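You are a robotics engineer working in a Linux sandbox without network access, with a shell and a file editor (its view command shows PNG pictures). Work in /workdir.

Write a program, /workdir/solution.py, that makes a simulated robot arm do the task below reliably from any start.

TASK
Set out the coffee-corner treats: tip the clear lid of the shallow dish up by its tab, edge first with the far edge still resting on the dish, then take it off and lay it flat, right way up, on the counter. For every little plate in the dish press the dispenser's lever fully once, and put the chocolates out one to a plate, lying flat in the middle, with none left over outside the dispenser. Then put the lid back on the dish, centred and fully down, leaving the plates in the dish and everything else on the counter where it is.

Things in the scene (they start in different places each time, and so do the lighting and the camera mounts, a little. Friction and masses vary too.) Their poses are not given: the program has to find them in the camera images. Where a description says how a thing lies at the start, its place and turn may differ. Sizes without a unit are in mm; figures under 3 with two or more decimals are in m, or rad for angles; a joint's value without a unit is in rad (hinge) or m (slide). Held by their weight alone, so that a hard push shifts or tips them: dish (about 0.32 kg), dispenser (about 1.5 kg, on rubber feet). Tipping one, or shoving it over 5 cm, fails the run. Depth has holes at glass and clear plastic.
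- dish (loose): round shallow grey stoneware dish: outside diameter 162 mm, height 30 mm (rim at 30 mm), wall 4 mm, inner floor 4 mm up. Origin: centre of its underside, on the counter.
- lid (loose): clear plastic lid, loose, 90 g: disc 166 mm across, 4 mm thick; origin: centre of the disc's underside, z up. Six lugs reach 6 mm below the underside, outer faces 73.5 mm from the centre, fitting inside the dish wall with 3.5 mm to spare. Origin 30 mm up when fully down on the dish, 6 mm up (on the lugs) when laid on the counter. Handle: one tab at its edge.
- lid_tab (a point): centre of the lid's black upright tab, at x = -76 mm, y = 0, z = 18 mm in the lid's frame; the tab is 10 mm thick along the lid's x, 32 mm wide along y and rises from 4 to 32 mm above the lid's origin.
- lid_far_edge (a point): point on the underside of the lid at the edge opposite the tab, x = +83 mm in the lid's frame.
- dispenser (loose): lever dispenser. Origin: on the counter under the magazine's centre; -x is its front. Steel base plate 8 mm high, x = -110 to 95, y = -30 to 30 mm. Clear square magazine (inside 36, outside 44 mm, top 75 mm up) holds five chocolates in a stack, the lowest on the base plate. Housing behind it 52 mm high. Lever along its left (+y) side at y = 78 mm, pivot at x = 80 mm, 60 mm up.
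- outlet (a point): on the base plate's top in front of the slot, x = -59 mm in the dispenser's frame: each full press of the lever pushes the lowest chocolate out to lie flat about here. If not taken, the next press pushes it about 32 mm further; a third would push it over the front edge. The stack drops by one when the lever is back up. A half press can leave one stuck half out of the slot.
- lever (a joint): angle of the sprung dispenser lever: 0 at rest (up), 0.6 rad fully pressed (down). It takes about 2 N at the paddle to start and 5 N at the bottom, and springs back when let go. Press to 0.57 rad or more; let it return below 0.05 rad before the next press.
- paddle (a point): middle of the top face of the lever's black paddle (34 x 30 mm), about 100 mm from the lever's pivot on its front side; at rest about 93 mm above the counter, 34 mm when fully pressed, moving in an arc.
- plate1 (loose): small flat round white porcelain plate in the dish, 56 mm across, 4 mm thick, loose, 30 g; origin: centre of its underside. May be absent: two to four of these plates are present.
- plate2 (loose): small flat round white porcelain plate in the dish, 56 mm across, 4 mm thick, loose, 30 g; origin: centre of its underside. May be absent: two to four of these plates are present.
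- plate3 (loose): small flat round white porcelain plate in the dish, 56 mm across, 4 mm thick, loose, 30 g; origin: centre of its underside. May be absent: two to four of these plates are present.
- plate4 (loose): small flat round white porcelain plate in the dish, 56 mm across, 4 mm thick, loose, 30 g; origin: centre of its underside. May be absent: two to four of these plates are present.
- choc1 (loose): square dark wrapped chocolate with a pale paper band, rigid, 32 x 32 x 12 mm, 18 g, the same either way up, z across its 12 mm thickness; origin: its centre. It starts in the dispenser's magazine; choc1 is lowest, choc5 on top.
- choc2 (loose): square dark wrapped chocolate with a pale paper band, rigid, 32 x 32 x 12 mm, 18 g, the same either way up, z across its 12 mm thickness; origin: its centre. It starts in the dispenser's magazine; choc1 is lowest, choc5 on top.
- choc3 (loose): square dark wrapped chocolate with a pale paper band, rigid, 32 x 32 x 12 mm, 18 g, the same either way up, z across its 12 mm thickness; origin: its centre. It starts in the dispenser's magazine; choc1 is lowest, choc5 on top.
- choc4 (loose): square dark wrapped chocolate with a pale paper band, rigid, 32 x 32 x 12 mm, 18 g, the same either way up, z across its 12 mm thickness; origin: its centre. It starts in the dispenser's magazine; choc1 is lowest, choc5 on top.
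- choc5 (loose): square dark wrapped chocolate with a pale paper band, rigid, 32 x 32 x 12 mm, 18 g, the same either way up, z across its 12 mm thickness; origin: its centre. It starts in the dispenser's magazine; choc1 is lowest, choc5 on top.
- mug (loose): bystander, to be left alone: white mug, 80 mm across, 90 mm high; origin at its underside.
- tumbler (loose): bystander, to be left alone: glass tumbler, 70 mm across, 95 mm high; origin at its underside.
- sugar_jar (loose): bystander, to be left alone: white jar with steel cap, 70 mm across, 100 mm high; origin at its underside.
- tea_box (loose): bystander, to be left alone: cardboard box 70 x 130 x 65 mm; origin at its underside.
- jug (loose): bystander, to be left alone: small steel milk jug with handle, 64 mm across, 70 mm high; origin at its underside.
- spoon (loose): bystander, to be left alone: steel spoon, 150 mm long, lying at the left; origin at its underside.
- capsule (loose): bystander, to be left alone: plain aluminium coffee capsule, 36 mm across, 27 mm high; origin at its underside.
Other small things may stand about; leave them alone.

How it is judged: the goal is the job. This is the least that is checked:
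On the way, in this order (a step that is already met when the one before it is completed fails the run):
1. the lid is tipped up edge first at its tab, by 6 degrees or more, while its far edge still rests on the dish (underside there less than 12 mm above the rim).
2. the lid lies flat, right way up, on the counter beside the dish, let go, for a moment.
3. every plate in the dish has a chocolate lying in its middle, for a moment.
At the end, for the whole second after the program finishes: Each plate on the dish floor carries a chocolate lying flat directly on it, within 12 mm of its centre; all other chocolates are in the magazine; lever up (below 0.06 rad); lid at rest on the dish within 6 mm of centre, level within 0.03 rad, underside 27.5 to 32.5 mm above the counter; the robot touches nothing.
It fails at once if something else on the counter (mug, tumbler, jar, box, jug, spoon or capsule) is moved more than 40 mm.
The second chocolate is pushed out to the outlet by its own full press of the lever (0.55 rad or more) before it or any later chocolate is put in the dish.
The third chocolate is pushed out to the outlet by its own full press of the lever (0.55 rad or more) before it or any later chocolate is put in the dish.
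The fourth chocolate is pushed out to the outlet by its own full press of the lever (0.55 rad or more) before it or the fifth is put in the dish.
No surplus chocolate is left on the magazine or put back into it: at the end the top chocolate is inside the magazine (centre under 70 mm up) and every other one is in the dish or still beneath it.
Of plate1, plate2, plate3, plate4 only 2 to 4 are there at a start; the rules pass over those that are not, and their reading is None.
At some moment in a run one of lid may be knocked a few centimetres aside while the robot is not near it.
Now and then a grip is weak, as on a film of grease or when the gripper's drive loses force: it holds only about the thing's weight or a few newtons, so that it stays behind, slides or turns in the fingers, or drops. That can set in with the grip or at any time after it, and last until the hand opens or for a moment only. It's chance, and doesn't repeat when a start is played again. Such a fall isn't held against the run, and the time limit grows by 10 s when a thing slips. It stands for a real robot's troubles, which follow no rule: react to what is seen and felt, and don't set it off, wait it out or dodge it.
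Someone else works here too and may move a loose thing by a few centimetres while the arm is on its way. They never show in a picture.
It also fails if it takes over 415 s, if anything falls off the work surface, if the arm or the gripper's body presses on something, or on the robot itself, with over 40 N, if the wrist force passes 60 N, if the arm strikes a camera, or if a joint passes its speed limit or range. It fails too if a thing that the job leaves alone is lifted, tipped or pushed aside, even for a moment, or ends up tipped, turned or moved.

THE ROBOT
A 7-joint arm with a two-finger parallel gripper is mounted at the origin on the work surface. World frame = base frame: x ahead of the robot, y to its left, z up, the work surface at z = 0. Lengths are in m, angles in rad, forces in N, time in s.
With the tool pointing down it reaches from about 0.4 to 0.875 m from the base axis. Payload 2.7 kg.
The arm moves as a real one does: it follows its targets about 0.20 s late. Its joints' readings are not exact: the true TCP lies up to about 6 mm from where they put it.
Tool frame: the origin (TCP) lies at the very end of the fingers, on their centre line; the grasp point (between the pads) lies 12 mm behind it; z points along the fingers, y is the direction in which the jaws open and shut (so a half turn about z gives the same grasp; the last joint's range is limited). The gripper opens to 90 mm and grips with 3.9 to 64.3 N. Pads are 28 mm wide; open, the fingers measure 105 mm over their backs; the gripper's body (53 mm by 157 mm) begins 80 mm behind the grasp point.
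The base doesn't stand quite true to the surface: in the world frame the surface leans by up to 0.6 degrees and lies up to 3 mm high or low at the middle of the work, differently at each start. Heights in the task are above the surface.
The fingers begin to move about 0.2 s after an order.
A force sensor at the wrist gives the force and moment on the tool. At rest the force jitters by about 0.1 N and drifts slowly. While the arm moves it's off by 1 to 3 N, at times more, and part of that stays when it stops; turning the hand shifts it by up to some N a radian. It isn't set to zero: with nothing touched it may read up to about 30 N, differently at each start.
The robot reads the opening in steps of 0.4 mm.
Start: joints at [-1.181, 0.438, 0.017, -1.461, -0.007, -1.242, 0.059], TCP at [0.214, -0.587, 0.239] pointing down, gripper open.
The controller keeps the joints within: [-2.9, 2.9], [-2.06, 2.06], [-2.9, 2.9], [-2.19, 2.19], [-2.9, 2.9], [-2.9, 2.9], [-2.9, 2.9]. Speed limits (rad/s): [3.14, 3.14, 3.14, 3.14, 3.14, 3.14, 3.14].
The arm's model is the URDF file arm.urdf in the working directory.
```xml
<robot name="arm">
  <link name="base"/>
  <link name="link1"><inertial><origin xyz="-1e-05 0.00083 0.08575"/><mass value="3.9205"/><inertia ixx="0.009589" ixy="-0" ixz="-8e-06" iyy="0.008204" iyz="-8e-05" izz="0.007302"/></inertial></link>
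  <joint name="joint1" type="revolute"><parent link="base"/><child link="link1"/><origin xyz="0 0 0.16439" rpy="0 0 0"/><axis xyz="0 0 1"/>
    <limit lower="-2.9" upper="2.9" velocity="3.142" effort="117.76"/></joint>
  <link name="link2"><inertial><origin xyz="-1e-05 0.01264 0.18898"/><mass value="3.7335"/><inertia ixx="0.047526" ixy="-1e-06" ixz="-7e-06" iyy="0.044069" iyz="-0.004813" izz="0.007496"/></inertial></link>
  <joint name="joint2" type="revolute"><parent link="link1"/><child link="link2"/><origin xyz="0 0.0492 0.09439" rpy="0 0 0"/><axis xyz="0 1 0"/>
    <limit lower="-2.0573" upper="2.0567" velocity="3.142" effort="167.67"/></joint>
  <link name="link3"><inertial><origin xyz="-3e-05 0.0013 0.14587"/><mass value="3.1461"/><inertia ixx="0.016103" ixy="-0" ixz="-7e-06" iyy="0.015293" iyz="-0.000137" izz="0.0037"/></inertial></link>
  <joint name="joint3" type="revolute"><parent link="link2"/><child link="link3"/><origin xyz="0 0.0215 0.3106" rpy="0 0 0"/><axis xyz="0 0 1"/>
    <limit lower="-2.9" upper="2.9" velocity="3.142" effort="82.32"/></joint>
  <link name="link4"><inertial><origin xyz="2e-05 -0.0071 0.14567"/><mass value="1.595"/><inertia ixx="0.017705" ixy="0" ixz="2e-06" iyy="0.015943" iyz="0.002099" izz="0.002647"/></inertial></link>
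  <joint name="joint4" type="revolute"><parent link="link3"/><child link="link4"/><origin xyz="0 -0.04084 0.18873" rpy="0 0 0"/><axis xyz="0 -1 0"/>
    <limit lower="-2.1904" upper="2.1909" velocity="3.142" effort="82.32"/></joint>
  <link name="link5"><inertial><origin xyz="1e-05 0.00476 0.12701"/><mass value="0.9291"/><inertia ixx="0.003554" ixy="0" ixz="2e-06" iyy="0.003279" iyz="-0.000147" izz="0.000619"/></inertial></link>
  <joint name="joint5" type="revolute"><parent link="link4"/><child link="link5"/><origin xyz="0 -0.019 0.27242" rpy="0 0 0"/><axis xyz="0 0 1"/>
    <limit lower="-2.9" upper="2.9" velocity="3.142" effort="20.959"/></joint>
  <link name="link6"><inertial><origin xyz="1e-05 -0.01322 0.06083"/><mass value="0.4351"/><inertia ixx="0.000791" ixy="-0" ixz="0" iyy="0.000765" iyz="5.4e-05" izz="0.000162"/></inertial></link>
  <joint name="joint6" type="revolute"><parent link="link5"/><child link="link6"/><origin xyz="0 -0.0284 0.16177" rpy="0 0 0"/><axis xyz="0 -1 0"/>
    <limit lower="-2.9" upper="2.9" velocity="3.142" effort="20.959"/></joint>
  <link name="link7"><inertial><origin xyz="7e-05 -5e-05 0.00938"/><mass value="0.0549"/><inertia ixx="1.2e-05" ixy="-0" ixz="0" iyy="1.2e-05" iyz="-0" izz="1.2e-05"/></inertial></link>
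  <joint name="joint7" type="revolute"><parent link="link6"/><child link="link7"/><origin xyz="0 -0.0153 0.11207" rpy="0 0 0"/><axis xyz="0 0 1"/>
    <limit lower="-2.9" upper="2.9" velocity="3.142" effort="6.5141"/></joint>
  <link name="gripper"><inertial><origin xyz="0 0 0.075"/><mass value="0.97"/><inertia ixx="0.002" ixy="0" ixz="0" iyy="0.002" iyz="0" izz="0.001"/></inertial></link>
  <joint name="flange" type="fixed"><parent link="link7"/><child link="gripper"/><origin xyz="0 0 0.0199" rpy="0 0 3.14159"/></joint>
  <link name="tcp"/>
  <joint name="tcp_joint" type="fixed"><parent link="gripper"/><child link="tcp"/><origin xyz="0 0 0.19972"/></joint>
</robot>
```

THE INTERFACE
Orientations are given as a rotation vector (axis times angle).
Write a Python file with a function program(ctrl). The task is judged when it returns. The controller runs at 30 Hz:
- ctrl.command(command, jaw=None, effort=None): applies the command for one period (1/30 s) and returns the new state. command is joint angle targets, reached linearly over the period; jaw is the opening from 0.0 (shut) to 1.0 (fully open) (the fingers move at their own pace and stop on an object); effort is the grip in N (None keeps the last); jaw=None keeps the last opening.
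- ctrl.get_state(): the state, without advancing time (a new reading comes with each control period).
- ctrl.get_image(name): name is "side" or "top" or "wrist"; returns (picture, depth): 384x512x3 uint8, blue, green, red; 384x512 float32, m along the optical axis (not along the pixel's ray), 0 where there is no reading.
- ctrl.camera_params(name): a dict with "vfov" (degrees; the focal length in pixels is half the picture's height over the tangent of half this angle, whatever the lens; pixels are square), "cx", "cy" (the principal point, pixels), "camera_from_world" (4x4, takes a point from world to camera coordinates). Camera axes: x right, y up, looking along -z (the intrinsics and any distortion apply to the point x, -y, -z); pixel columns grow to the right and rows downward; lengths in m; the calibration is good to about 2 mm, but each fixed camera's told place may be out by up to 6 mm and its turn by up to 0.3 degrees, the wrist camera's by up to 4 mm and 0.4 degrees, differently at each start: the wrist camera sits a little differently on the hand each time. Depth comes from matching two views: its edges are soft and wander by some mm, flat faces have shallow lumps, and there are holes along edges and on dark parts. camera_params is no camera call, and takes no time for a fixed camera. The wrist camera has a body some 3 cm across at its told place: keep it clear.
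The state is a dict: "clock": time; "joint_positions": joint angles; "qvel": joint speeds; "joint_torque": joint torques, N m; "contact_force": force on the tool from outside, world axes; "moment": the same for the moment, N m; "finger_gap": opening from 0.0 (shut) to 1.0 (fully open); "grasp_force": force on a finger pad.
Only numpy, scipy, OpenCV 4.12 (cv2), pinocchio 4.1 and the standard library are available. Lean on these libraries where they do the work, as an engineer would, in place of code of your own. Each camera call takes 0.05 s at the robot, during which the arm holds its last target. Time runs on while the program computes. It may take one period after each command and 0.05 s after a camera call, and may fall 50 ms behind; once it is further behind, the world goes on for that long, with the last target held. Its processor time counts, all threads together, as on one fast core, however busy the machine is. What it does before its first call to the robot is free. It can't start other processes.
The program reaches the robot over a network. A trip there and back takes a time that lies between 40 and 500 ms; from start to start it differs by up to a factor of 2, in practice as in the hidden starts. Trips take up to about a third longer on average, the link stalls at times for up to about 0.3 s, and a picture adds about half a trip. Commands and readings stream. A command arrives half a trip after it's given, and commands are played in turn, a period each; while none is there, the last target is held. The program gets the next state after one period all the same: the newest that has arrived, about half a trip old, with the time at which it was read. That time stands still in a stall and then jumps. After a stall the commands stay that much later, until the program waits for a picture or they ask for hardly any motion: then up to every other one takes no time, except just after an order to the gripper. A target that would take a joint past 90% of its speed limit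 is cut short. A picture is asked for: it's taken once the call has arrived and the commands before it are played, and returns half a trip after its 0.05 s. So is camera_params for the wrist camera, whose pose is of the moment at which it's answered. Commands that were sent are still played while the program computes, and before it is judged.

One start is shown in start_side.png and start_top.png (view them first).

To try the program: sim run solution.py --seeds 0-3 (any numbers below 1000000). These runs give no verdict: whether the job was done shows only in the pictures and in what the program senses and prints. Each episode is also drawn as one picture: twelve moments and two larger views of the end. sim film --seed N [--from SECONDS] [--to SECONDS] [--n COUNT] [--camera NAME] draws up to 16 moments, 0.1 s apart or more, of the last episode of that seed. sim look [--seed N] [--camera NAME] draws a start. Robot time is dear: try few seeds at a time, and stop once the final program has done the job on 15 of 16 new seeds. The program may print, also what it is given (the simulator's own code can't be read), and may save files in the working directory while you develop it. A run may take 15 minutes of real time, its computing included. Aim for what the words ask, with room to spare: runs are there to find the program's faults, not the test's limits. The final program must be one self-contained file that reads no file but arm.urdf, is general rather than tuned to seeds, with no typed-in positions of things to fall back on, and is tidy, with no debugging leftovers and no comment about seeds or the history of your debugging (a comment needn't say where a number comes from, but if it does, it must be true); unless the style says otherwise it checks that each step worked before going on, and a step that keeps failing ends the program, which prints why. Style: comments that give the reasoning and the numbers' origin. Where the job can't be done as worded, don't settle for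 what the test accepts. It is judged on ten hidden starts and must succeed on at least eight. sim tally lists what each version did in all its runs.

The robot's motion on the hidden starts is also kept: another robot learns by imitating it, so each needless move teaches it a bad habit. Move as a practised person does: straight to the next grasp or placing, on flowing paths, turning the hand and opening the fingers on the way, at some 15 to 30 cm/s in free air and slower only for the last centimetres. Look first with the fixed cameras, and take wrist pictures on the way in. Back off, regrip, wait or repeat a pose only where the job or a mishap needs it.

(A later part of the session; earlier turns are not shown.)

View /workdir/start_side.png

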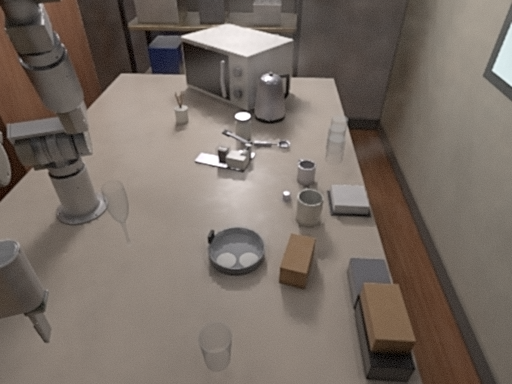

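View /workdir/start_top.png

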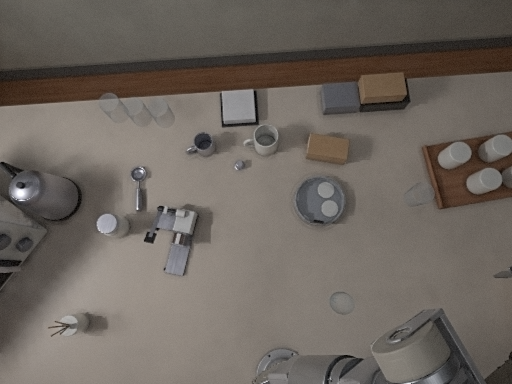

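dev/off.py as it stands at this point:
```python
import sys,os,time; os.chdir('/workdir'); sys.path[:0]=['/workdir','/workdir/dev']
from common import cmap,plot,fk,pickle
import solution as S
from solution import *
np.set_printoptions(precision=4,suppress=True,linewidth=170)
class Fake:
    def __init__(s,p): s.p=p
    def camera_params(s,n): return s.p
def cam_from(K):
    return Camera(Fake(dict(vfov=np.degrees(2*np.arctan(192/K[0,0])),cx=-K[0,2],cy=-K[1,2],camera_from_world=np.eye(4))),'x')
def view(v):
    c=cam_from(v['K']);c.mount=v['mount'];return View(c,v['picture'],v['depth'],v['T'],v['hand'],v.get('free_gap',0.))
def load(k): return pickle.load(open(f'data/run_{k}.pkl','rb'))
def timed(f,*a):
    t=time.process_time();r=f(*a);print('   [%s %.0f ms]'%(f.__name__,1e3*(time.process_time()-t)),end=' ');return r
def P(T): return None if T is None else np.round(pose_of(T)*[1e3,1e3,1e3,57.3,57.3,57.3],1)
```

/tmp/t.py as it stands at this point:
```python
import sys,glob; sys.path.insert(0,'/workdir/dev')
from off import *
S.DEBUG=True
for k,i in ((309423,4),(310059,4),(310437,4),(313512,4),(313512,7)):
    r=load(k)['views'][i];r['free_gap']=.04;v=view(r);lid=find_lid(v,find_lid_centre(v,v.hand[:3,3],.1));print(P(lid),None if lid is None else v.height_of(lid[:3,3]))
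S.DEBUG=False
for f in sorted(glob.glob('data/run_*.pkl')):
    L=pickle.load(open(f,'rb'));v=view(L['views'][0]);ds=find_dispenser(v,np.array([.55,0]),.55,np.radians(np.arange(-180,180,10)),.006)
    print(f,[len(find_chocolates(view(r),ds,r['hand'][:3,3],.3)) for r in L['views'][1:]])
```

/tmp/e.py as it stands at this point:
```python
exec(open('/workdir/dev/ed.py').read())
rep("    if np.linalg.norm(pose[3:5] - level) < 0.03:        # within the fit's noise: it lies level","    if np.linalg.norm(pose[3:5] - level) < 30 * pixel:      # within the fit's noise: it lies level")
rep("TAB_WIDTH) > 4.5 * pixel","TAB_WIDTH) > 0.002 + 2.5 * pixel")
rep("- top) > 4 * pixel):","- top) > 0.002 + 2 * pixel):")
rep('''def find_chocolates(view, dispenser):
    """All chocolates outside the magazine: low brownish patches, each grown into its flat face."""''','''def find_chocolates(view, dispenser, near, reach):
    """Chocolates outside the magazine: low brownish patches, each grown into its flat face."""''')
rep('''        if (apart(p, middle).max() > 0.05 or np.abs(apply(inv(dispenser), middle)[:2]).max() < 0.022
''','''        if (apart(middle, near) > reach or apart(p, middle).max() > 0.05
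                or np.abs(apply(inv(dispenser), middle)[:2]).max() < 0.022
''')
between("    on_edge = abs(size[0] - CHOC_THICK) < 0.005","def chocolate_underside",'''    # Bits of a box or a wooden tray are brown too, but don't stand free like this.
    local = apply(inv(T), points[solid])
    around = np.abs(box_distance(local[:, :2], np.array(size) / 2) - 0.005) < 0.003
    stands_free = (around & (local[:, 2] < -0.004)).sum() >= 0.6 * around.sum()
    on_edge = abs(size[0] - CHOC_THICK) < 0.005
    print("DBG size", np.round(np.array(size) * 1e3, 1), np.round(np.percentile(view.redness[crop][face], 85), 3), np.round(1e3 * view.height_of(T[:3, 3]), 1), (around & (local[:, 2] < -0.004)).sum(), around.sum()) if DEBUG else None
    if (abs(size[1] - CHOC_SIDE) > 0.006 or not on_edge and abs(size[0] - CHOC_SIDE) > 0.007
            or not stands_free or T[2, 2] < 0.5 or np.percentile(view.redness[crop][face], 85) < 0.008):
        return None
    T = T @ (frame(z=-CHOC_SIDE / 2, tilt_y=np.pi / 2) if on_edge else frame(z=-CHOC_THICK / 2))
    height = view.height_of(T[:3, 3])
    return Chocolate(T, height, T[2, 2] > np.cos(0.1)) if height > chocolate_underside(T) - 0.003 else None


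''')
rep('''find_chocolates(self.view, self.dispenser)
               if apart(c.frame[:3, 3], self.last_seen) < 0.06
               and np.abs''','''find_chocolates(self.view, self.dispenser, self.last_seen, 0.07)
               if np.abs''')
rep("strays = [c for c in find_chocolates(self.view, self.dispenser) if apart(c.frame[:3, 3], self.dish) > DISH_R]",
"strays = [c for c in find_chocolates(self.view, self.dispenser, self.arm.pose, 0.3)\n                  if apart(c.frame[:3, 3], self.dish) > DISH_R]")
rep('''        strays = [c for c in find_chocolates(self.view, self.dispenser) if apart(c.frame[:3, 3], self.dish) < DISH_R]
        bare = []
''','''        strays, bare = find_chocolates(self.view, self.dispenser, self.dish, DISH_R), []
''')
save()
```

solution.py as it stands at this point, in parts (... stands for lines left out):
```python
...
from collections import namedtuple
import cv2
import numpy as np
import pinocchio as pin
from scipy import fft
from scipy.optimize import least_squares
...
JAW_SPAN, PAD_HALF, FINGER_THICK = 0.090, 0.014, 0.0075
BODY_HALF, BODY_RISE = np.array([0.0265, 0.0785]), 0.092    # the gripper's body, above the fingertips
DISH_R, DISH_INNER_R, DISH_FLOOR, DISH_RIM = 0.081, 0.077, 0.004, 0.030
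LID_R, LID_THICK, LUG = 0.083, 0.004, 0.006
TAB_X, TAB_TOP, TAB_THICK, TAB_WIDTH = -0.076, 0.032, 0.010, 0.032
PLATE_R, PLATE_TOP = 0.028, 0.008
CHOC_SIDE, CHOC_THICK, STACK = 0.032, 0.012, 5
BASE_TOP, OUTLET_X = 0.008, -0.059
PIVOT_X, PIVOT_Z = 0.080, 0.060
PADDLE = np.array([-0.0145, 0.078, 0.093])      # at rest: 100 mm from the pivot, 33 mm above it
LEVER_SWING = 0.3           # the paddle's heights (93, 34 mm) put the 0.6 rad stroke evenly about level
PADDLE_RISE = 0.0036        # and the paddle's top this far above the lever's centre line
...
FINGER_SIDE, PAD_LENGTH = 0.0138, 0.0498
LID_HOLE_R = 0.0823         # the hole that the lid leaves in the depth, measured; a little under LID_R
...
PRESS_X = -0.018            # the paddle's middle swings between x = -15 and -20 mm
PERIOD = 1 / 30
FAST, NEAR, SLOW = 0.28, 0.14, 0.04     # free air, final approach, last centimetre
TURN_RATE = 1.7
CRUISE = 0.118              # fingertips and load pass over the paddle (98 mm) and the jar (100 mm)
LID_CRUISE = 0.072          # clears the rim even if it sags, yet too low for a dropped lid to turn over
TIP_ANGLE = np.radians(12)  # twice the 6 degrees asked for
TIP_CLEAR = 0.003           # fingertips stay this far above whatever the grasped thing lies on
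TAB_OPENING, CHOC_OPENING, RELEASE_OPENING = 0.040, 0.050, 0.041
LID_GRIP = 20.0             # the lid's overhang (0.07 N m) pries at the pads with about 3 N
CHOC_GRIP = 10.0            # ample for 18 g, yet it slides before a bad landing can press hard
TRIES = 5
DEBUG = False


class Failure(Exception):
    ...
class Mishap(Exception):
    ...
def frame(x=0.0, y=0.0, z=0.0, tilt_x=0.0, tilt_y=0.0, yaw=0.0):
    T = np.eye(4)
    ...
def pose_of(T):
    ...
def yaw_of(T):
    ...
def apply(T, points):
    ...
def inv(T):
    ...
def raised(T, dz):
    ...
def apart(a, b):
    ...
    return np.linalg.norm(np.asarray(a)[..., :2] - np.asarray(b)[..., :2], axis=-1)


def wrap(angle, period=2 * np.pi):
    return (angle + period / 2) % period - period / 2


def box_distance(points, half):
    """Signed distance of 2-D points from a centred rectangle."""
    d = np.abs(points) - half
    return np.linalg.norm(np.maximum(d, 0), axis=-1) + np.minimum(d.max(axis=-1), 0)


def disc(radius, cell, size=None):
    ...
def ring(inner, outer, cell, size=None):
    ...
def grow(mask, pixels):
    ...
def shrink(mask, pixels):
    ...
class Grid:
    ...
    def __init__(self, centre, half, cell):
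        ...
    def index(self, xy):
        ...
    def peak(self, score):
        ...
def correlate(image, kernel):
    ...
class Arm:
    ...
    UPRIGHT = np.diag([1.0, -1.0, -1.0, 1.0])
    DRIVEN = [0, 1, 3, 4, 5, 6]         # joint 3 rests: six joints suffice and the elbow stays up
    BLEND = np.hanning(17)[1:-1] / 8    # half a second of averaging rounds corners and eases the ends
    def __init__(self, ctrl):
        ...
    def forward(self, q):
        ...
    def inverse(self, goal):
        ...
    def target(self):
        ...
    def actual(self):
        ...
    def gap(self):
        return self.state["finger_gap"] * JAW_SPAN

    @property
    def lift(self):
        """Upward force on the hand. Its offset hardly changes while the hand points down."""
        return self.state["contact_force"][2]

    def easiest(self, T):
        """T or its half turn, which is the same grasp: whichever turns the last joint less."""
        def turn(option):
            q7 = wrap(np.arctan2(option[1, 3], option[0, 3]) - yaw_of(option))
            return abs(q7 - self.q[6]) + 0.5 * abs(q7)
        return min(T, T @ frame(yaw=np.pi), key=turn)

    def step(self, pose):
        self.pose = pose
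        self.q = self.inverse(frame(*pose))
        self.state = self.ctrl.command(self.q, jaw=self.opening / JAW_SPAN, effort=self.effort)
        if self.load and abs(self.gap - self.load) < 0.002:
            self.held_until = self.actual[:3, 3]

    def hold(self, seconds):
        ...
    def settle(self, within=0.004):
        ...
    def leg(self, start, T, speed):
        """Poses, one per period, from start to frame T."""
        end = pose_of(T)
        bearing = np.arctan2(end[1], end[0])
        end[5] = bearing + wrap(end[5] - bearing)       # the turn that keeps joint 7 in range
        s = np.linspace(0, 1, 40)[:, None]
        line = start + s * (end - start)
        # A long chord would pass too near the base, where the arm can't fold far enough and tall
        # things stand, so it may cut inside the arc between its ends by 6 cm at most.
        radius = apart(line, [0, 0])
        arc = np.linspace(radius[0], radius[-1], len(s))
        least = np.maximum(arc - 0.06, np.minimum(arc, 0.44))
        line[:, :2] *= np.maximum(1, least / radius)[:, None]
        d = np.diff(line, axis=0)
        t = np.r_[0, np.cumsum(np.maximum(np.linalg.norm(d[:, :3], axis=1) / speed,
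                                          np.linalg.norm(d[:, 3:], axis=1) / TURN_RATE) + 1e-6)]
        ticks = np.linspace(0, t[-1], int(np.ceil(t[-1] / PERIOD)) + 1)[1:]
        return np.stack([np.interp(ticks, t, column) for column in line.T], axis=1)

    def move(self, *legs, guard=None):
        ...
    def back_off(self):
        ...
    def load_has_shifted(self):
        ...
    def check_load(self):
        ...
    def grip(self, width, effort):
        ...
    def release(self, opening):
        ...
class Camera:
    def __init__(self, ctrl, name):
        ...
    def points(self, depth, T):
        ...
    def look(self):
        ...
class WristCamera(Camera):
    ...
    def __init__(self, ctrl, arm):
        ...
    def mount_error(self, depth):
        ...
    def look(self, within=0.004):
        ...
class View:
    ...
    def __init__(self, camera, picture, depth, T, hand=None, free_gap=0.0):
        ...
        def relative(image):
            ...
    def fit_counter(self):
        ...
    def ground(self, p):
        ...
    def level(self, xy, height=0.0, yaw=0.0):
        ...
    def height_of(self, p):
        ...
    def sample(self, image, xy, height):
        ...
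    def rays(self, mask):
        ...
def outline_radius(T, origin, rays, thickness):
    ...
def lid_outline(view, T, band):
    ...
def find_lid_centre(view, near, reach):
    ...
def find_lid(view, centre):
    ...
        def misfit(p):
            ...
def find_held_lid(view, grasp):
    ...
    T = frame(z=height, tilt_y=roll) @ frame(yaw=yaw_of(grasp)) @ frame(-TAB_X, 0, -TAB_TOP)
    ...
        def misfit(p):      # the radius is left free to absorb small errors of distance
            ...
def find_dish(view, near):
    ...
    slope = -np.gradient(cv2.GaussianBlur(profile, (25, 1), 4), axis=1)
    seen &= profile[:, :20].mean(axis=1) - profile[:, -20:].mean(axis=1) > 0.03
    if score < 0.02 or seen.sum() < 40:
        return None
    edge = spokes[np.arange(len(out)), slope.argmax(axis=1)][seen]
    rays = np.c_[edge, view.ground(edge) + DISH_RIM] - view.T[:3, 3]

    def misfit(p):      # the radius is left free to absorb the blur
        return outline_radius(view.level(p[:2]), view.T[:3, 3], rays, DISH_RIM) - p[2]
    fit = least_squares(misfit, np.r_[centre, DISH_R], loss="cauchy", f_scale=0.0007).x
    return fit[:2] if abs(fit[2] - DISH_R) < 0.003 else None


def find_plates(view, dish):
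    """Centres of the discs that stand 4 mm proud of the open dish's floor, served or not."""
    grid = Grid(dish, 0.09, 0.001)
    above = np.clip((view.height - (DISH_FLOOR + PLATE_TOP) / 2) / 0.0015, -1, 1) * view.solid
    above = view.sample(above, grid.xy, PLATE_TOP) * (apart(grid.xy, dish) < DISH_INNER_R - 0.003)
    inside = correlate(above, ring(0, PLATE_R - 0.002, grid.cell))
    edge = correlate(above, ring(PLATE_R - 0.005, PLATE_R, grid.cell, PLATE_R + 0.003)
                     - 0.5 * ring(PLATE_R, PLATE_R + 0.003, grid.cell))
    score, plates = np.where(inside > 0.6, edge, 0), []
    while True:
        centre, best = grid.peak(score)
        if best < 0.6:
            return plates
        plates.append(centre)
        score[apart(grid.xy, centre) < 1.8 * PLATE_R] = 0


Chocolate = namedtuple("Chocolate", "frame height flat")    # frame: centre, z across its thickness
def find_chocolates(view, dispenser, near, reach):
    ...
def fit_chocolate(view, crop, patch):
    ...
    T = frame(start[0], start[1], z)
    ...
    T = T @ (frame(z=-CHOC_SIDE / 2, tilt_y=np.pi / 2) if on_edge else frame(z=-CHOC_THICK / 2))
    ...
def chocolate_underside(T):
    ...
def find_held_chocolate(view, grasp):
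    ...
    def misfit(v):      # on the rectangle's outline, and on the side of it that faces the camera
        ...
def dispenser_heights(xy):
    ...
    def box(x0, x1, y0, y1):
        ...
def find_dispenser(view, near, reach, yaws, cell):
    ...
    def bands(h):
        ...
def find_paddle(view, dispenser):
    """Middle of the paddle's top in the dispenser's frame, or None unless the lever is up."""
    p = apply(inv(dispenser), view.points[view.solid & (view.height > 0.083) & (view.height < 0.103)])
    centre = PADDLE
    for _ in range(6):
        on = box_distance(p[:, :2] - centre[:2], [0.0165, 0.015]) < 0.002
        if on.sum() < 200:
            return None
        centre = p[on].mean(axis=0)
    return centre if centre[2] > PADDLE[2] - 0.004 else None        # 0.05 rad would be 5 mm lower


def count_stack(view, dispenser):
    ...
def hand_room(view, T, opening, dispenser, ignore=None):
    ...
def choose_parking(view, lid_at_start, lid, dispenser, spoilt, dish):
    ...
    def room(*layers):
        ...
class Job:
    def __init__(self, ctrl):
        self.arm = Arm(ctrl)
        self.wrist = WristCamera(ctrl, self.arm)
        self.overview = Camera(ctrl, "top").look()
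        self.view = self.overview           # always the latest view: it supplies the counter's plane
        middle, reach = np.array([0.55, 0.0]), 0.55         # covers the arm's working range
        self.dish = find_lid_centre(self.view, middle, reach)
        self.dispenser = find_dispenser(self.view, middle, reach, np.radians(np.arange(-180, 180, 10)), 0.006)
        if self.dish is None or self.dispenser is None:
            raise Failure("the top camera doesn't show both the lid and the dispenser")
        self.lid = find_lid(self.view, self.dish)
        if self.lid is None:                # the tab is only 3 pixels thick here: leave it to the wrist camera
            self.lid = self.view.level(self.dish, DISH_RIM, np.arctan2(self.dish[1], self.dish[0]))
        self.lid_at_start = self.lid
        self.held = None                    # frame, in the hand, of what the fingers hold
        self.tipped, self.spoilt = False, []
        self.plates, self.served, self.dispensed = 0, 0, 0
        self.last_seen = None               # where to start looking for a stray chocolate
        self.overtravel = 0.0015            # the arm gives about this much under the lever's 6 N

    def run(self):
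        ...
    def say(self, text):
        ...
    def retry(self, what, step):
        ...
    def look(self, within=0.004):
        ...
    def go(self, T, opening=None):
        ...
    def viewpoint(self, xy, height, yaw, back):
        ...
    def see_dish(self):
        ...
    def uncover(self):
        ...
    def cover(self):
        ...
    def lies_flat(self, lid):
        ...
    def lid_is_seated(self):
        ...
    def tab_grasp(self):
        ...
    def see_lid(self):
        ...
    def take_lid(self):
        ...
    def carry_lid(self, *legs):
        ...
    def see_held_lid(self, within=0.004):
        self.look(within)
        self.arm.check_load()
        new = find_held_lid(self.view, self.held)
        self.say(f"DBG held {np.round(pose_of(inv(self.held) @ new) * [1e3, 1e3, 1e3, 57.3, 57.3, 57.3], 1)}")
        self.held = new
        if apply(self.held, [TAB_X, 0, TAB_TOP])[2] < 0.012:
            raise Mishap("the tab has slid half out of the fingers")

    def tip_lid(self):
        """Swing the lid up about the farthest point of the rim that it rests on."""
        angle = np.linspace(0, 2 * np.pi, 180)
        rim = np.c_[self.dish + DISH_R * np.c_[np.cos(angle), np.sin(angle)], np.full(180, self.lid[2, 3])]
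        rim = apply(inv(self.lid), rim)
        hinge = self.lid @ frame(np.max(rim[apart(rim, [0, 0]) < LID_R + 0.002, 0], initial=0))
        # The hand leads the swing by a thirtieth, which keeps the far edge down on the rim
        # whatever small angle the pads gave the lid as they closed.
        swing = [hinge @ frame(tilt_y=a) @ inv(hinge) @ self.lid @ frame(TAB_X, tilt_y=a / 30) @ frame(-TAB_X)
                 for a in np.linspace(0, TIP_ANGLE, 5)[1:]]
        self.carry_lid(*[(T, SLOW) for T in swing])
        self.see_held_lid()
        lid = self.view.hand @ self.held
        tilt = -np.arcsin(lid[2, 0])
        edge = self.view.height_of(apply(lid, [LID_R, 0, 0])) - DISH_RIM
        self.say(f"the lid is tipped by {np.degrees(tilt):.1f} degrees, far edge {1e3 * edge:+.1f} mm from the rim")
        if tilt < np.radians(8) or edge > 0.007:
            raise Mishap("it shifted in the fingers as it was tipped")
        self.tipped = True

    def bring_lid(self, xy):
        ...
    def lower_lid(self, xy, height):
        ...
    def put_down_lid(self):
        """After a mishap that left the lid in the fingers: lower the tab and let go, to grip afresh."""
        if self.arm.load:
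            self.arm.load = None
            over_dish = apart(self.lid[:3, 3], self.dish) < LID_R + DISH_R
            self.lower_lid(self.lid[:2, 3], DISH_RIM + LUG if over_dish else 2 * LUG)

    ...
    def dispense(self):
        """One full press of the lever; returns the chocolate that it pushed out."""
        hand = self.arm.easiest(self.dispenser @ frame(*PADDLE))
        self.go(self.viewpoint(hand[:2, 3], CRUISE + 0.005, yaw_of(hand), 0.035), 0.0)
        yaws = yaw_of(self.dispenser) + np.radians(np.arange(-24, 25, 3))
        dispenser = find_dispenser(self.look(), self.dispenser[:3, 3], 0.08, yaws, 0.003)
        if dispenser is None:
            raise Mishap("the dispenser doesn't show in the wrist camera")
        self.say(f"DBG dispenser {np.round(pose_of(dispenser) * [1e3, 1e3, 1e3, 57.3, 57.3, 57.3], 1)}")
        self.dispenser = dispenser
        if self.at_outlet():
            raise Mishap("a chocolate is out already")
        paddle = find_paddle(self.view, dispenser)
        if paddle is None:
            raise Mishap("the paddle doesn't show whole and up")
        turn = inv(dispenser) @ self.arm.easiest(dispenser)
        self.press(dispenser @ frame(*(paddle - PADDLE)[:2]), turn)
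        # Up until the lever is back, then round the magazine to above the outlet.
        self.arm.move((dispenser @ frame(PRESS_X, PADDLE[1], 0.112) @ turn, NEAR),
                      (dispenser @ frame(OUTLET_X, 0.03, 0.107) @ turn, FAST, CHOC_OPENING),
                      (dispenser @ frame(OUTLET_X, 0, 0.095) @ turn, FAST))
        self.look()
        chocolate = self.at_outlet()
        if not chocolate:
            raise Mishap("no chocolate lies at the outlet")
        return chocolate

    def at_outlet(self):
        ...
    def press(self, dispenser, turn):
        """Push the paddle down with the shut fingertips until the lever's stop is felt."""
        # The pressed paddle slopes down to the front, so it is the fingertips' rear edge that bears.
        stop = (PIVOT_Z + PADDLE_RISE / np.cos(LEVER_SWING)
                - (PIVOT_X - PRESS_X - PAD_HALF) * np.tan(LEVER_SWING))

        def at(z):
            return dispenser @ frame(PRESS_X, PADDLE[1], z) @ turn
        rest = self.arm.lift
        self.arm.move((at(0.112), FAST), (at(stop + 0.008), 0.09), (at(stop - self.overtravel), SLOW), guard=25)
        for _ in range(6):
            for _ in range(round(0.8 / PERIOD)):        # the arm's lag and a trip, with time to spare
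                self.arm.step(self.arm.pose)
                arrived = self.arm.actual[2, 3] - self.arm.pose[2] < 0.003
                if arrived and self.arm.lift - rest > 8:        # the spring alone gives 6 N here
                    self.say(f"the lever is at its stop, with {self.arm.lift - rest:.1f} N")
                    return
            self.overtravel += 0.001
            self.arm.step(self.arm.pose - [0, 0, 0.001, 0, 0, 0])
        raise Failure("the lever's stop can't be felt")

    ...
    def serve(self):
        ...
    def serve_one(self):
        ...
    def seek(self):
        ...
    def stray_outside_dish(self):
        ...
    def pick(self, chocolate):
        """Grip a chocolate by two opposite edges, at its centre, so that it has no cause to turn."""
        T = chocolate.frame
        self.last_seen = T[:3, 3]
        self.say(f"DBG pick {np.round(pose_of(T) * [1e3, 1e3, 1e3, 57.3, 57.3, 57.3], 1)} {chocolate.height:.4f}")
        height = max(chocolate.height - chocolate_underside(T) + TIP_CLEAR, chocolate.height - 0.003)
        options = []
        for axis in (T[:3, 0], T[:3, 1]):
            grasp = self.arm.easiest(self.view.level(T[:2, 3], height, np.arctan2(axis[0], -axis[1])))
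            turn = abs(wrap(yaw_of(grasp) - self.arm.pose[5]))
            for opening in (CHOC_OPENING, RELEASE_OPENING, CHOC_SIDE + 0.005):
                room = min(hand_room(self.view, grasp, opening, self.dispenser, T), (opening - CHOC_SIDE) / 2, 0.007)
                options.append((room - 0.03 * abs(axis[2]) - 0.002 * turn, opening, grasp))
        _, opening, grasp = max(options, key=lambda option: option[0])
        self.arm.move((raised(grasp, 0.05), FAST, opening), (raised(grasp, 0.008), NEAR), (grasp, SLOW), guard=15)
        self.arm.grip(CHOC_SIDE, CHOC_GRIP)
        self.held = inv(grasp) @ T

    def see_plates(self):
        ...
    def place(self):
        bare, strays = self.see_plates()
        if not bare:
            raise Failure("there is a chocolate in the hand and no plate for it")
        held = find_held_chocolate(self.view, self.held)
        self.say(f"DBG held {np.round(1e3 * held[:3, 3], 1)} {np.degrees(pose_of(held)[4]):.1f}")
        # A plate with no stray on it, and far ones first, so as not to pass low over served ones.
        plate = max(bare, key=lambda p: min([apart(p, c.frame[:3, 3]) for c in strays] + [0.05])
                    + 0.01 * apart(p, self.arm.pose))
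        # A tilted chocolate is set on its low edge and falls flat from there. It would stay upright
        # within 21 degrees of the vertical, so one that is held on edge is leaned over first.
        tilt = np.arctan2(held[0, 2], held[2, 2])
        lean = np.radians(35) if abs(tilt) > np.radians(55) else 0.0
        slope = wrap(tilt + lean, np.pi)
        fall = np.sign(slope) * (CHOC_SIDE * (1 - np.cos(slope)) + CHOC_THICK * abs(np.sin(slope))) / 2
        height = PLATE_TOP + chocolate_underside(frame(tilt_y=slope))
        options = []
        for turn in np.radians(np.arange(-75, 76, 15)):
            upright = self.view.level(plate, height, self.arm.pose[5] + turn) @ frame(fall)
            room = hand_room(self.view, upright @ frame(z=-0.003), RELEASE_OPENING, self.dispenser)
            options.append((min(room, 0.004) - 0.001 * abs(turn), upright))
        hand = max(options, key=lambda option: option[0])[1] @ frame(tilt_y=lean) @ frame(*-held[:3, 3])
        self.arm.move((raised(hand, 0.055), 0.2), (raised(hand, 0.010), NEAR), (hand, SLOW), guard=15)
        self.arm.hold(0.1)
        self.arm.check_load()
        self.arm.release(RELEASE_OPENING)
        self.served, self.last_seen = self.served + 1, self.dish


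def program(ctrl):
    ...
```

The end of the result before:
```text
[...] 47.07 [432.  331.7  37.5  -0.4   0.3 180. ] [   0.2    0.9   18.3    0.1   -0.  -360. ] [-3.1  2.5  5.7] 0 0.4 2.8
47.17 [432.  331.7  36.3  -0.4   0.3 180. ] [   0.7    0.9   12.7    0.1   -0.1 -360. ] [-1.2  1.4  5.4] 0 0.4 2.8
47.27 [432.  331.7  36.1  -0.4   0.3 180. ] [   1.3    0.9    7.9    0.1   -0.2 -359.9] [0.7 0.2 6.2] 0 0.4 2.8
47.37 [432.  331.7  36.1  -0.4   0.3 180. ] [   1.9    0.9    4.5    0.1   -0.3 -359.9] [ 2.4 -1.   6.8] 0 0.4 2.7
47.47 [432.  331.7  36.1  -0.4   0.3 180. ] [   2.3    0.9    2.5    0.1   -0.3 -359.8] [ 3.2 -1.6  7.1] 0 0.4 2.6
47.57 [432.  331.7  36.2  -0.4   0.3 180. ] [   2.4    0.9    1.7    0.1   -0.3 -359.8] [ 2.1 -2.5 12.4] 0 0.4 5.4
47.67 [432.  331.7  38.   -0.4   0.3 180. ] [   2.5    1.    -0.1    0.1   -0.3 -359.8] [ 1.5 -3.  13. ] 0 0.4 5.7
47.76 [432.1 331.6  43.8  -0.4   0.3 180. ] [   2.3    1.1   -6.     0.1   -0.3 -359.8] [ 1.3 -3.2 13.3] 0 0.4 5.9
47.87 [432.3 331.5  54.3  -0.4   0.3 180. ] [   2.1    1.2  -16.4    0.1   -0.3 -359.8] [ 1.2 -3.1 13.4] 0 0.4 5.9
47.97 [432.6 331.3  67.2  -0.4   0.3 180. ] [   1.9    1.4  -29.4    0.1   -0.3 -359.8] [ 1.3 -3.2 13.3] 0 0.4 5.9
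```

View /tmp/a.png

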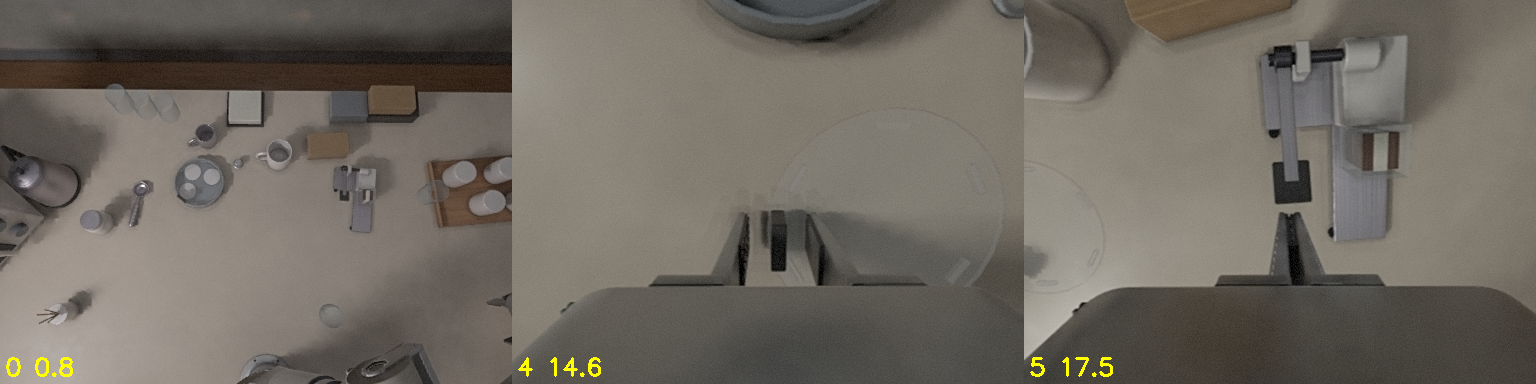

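```bash
cd /workdir; cat > /tmp/t.py <<'E'
import sys,glob; sys.path.insert(0,'/workdir/dev')
from off import *
for f in sorted(glob.glob('data/run_*.pkl')):
    L=pickle.load(open(f,'rb'));n=len(L['views']);out=f[-10:-4]
    for i in (1,n-2,n-1):
        v=view(L['views'][i]);c=find_lid_centre(v,v.hand[:3,3],.15)
        if c is None: continue
        d=find_dish(v,c)
        if d is None: continue
        if i==n-2:
            s=1 if apply(inv(v.hand),np.r_[c,0])[1]<0 else -1
            lid=v.hand@find_held_lid(v,inv(frame(TAB_X,0,.007,yaw=s*np.pi/2)))
        else: lid=find_lid(v,c)
        e=np.r_[lid[:2,3]-d,0]
        out+='  | side %+d hand %s lidframe %s dish %s'%(np.sign(apply(inv(v.hand),lid[:3,3])[1]),np.round(1e3*(e@v.hand[:3,:3])[:2],1),np.round(1e3*(e@lid[:3,:3])[:2],1),np.round(d*1e3,1))
    print(out)
E
OPENBLAS_NUM_THREADS=1 python3 /tmp/t.py
```

```text
309423  | side -1 hand [-0.3 -1.4] lidframe [ 1.4 -0.3] dish [386.5 302.5]  | side -1 hand [-2.  -0.1] lidframe [ 0.1 -2. ] dish [385.4 299.6]  | side -1 hand [ 0.7 -0.9] lidframe [0.9 0.7] dish [384.1 298.8]
310059  | side -1 hand [ 3.  -0.3] lidframe [0.2 3. ] dish [573.4 267.6]  | side -1 hand [-0.2  0.9] lidframe [-0.9 -0.2] dish [574.5 268.4]  | side -1 hand [ 0.4 -2.2] lidframe [2.2 0.4] dish [573.2 268.5]
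310437  | side +1 hand [-0.2 -0. ] lidframe [-0.   0.2] dish [ 478.9 -296.9]  | side -1 hand [0.1 1.1] lidframe [-1.1  0.1] dish [ 479.4 -296. ]  | side -1 hand [-0.5 -1.8] lidframe [ 1.8 -0.5] dish [ 477.6 -297.3]
312308  | side -1 hand [ 0.2 -1.9] lidframe [1.9 0.2] dish [ 447.8 -278.3]  | side -1 hand [-1.7  0.4] lidframe [-0.4 -1.7] dish [ 449.6 -278.9]  | side -1 hand [ 0.7 -1.5] lidframe [1.5 0.8] dish [ 448.  -278.6]
313512  | side +1 hand [0.2 0. ] lidframe [ 0.  -0.2] dish [ 544.4 -321. ]  | side +1 hand [-2.  -0.3] lidframe [-0.3  2. ] dish [ 545.2 -321.6]  | side +1 hand [0.5 2.3] lidframe [ 2.3 -0.5] dish [ 544.2 -321.1]
318917  | side -1 hand [ 0.3 -2.2] lidframe [2.2 0.4] dish [439.1 274.1]  | side +1 hand [-1.1 -0.3] lidframe [-0.3  1.1] dish [441.9 274.8]  | side +1 hand [ 0.6 -0.2] lidframe [-0.2 -0.6] dish [441.5 274.9]
347619  | side -1 hand [-1.2 -1. ] lidframe [ 1.  -1.2] dish [615.8 224. ]
```

```bash
cd /workdir; cat > /tmp/t.py <<'E'
import sys,glob; sys.path.insert(0,'/workdir/dev')
from off import *
I=[]
for k in (310437,310059,313512):
    L=load(k);n=len(L['views']);v=view(L['views'][n-1]);c=find_lid_centre(v,v.hand[:3,3],.15);yaw=yaw_of(find_lid(v,c))
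    for i in (n-2,n-1):
        r=L['views'][i];v=view(r);d=find_dish(v,c)
        a=yaw+np.linspace(-np.pi,np.pi,720);rad=np.arange(.070,.092,.0002);sp=d+np.c_[np.cos(a),np.sin(a)][None]*rad[::-1,None,None]
        g=v.sample(r['picture'],sp,DISH_RIM);g=np.clip((g-60)*2.5,0,255).astype(np.uint8);b=cmap(v.sample(v.blueness,sp,DISH_RIM),-.02,.13,v.sample(~v.own,sp,DISH_RIM)>.5)
        gl=v.sample(v.glass,sp,DISH_RIM)>.5;b[gl^np.roll(gl,1,0)]=255
        for x in (g,b): x[54,::6]=(0,0,255)
        I.append(np.hstack([g,b]))
cv2.imwrite('/tmp/a.png',cv2.resize(np.vstack(I),None,fx=1.3,fy=1.8))
E
OPENBLAS_NUM_THREADS=1 python3 /tmp/t.py
```

View /tmp/a.png

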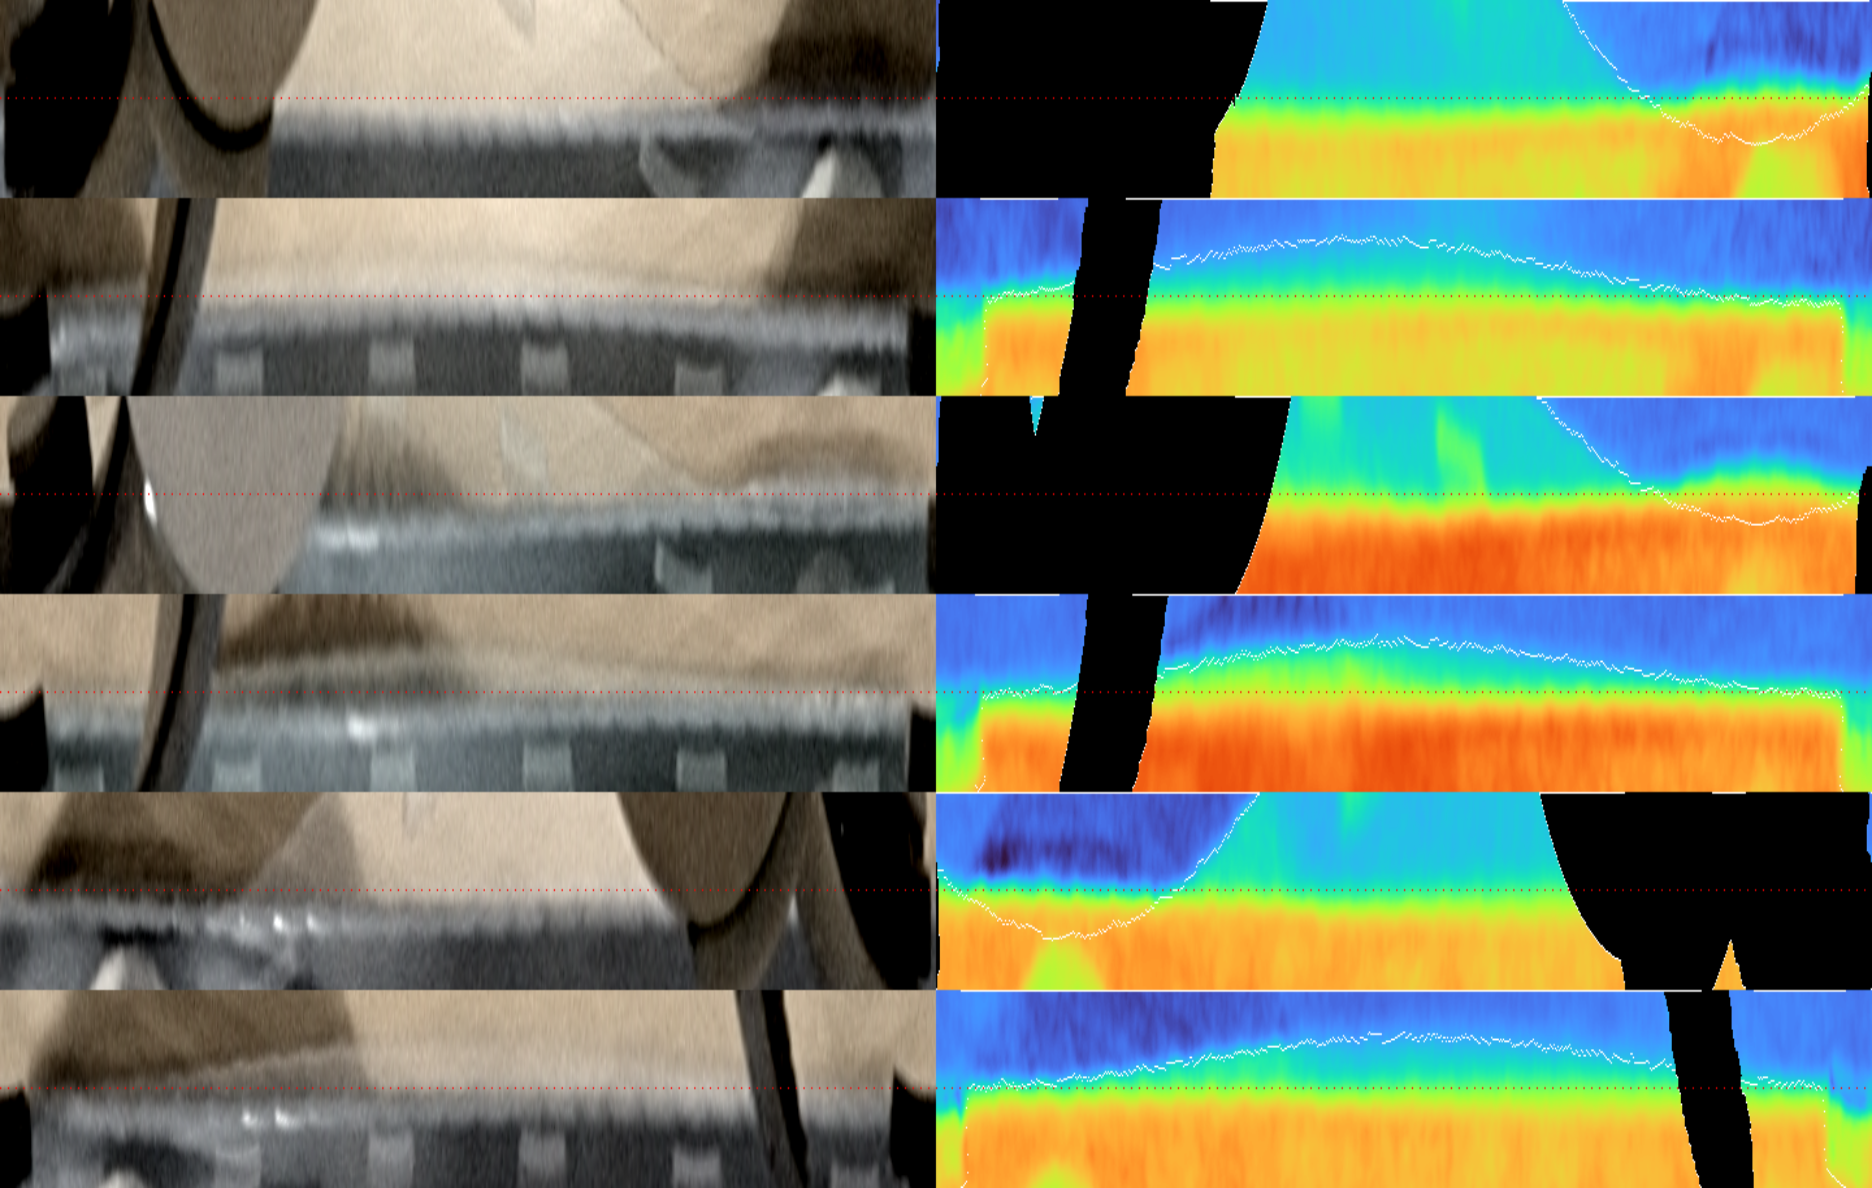

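```bash
cd /workdir; cat > /tmp/t.py <<'E'
import sys,glob; sys.path.insert(0,'/workdir/dev')
from off import *
def edges(view,centre):
    angle = np.linspace(0, 2 * np.pi, 120, endpoint=False);out = np.c_[np.cos(angle), np.sin(angle)]
    radii = DISH_R + np.arange(-0.008, 0.012, 0.00025);spokes = centre + out[:, None] * radii[:, None]
    profile = view.sample(view.blueness, spokes, DISH_RIM);seen = view.sample(~view.own, spokes, DISH_RIM).min(axis=1) > 0.99
    slope = -np.gradient(cv2.GaussianBlur(profile, (25, 1), 4), axis=1)
    seen &= profile[:, :20].mean(axis=1) - profile[:, -20:].mean(axis=1) > 0.03
    edge = spokes[np.arange(len(out)), slope.argmax(axis=1)][seen]
    return np.c_[edge, view.ground(edge) + DISH_RIM] - view.T[:3, 3]
D=[]
for k in (309423,310059,310437,312308,313512,318917):
    L=load(k);n=len(L['views']);row=[]
    for i in (n-2,n-1):
        v=view(L['views'][i]);c=find_lid_centre(v,v.hand[:3,3],.15);d=find_dish(v,c);row.append((v,d,edges(v,d)))
    D.append((row,find_lid(v,c)))
for z0,z1,R in ((0,30,None),(0,28,None),(4,28,None),(8,28,None),(4,26,None),(4,28,80.5),(4,28,81),(8,28,80.5),(4,30,80)):
    A=[];B=[];Rr=[];cost=0
    for row,lid in D:
        e=[]
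        for v,d,rays in row:
            f=least_squares(lambda p:outline_radius(v.level(p[:2],z0/1e3),v.T[:3,3],rays,(z1-z0)/1e3)-(p[2] if R is None else R/1e3),np.r_[d,.081],loss='cauchy',f_scale=.0007);e.append(f.x);cost+=f.cost
        A.append((e[0]-e[1])[:2]@lid[:2,:2]);B.append((lid[:2,3]-e[1][:2])@lid[:2,:2]);Rr.append([e[0][2],e[1][2]])
    print(z0,z1,R,'held-final',np.mean(A,0)*1e3,np.std(A,0)*1e3,'lid-dish',np.mean(B,0)*1e3,'R',np.mean(Rr,0)*1e3,np.std(Rr,0)*1e3,'cost %.0f'%(cost*1e6))
E
OPENBLAS_NUM_THREADS=1 python3 /tmp/t.py
```

```text
0 30 None held-final [1.045  0.4769] [0.5546 0.6676] lid-dish [1.4048 0.024 ] R [79.4071 80.4923] [0.3361 0.2027] cost 171
0 28 None held-final [1.0485 0.349 ] [0.5395 0.3565] lid-dish [0.8059 0.1079] R [80.1896 81.1428] [0.3213 0.2036] cost 167
4 28 None held-final [0.9051 0.3484] [0.52   0.3527] lid-dish [0.834  0.1142] R [80.3302 81.161 ] [0.2833 0.1952] cost 159
8 28 None held-final [0.7565 0.3428] [0.507 0.346] lid-dish [0.8641 0.1208] R [80.476  81.1804] [0.2545 0.1868] cost 152
4 26 None held-final [0.9035 0.219 ] [0.5061 0.2463] lid-dish [0.237  0.1985] R [81.1173 81.8126] [0.2749 0.1963] cost 156
4 28 80.5 held-final [ 0.3432 -0.1603] [0.5857 0.2037] lid-dish [ 0.3994 -0.2433] R [81. 81.] [0. 0.] cost 200
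4 28 81 held-final [0.1973 0.0131] [0.5732 0.24  ] lid-dish [0.6942 0.0892] R [81. 81.] [0. 0.] cost 183
8 28 80.5 held-final [ 0.2914 -0.1074] [0.5702 0.263 ] lid-dish [ 0.4212 -0.2552] R [81. 81.] [0. 0.] cost 193
4 30 80 held-final [ 0.1915 -0.0125] [0.6246 0.3036] lid-dish [ 1.095  -0.2138] R [81. 81.] [0. 0.] cost 197
```

```bash
cd /workdir; cat > /tmp/e.py <<'E'
exec(open('/workdir/dev/ed.py').read())
between("    def misfit(p):      # the radius is left free to absorb the blur","def find_plates",'''    def misfit(xy):     # its edges are rounded: pictures fit a cylinder from 4 to 28 mm up best
        return outline_radius(view.level(xy, 0.004), view.T[:3, 3], rays, 0.024) - DISH_R
    fit = least_squares(misfit, centre, loss="cauchy", f_scale=0.0007)
    return fit.x if np.median(np.abs(fit.fun)) < 0.0015 else None


''')
between("    def easiest(self, T):","    def step(self, pose):",'''    def easiest(self, T):
        """T or its half turn, which is the same grasp: whichever turns the hand less."""
        def effort(option):
            yaw, bearing = unwound(option)[5], np.arctan2(option[1, 3], option[0, 3])
            twist = abs(yaw - bearing)      # this is about joint 7's angle
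            return abs(yaw - self.pose[5]) + 0.5 * twist + 10 * max(0, twist - 2.0)
        return min(T, T @ frame(yaw=np.pi), key=effort)

''')
rep('''        end = pose_of(T)
        bearing = np.arctan2(end[1], end[0])
        end[5] = bearing + wrap(end[5] - bearing)       # the turn that keeps joint 7 in range
        s = np.linspace(0, 1, 40)[:, None]
        line = start + s * (end - start)
''','''        line = np.linspace(start, unwound(T), 40)
''')
rep("arc = np.linspace(radius[0], radius[-1], len(s))","arc = np.linspace(radius[0], radius[-1], len(line))")
rep('''def box_distance(''','''def unwound(T):
    """A hand frame's pose, its yaw within half a turn of its bearing from the base, as joint 7 needs."""
    pose, bearing = pose_of(T), np.arctan2(T[1, 3], T[0, 3])
    pose[5] = bearing + wrap(pose[5] - bearing)
    return pose


def box_distance(''')
rep('''        hand = self.arm.easiest(self.dispenser @ frame(*PADDLE))
''','''        faces_robot = self.dispenser[:2, 0] @ self.dispenser[:2, 3] > 0
        turn = frame(yaw=0 if faces_robot else np.pi)       # the camera on the outside, joint 7 near its middle
        hand = self.dispenser @ frame(*PADDLE) @ turn
''')
rep("        turn = inv(dispenser) @ self.arm.easiest(dispenser)\n","")
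rep('''                arrived = self.arm.actual[2, 3] - self.arm.pose[2] < 0.003
                if arrived and self.arm.lift - rest > 8:        # the spring alone gives 6 N here
                    self.say(f"the lever is at its stop, with {self.arm.lift - rest:.1f} N")
                    return
''','''                force = self.arm.lift - rest
                if force > 9:       # the spring alone gives 6 to 7 N here
                    if self.arm.actual[2, 3] - self.arm.pose[2] > 0.012 and force < 20:
                        continue    # a jolt on the way down
                    self.say(f"DBG the lever is at its stop, with {force:.1f} N")
                    return
''')
rep("        for _ in range(6):\n            for _ in range(round(0.8","        for _ in range(4):\n            for _ in range(round(0.8")
rep('''            self.overtravel += 0.001
''','''            if self.arm.lift - rest > 9:
                break
            self.overtravel += 0.001
''')
rep("self.overtravel = 0.0015            # the arm gives about this much under the lever's 6 N","self.overtravel = 0.0018            # the arm gives about this much under 10 N on the lever")
rep("0.040, 0.050, 0.041","0.040, 0.050, 0.039")
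rep("options.append((min(room, 0.004) - 0.001 * abs(turn), upright))","options.append((min(room, 0.0025) - 0.002 * abs(turn), upright))")
rep("np.arange(-75, 76, 15)","np.arange(-60, 61, 10)")
rep("for opening in (CHOC_OPENING, RELEASE_OPENING, CHOC_SIDE + 0.005):","for opening in (CHOC_OPENING, CHOC_SIDE + 0.011, CHOC_SIDE + 0.006):")
rep('''        if apply(self.held, [TAB_X, 0, TAB_TOP])[2] < 0.012:
            raise Mishap("the tab has slid half out of the fingers")
''','')
rep('''        if tilt < np.radians(8) or edge > 0.007:
''','''        slid = apply(self.held, [TAB_X, 0, TAB_TOP])[2] < 0.016        # 25 mm of it were gripped
        if tilt < np.radians(8) or edge > 0.007 or slid:
''')
rep('''            self.lower_lid(self.lid[:2, 3], DISH_RIM + LUG if over_dish else 2 * LUG)''',
'''            centred = apart(self.lid[:3, 3], self.dish) < 0.007
            self.lower_lid(self.dish if centred else self.lid[:2, 3], (DISH_RIM if over_dish else LUG) + 0.003)''')
save()
E
python3 /tmp/e.py; grep -n "def press" -A32 solution.py
```

```text
1025:    def press(self, dispenser, turn):
1026-        """Push the paddle down with the shut fingertips until the lever's stop is felt."""
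1027-        # The pressed paddle slopes down to the front, so it is the fingertips' rear edge that bears.
1028-        stop = (PIVOT_Z + PADDLE_RISE / np.cos(LEVER_SWING)
1029-                - (PIVOT_X - PRESS_X - PAD_HALF) * np.tan(LEVER_SWING))
1030-
1031-        def at(z):
1032-            return dispenser @ frame(PRESS_X, PADDLE[1], z) @ turn
1033-        rest = self.arm.lift
1034-        self.arm.move((at(0.112), FAST), (at(stop + 0.008), 0.09), (at(stop - self.overtravel), SLOW), guard=25)
1035-        for _ in range(4):
1036-            for _ in range(round(0.8 / PERIOD)):        # the arm's lag and a trip, with time to spare
1037-                self.arm.step(self.arm.pose)
1038-                force = self.arm.lift - rest
1039-                if force > 9:       # the spring alone gives 6 to 7 N here
1040-                    if self.arm.actual[2, 3] - self.arm.pose[2] > 0.012 and force < 20:
1041-                        continue    # a jolt on the way down
1042-                    self.say(f"DBG the lever is at its stop, with {force:.1f} N")
1043-                    return
1044-            if self.arm.lift - rest > 9:
1045-                break
1046-            self.overtravel += 0.001
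1047-            self.arm.step(self.arm.pose - [0, 0, 0.001, 0, 0, 0])
1048-        raise Failure("the lever's stop can't be felt")
1049-
1050-    # The chocolates
1051-
1052-    def serve(self):
1053-        for _ in range(STACK + TRIES):
1054-            self.retry("serving a chocolate", self.serve_one)
1055-            # Each placing is checked at the next visit to the dish, the last one on the way out.
1056-            if self.served >= self.plates > 0 and not self.see_plates()[0]:
1057-                if self.dispensed > self.served:
```

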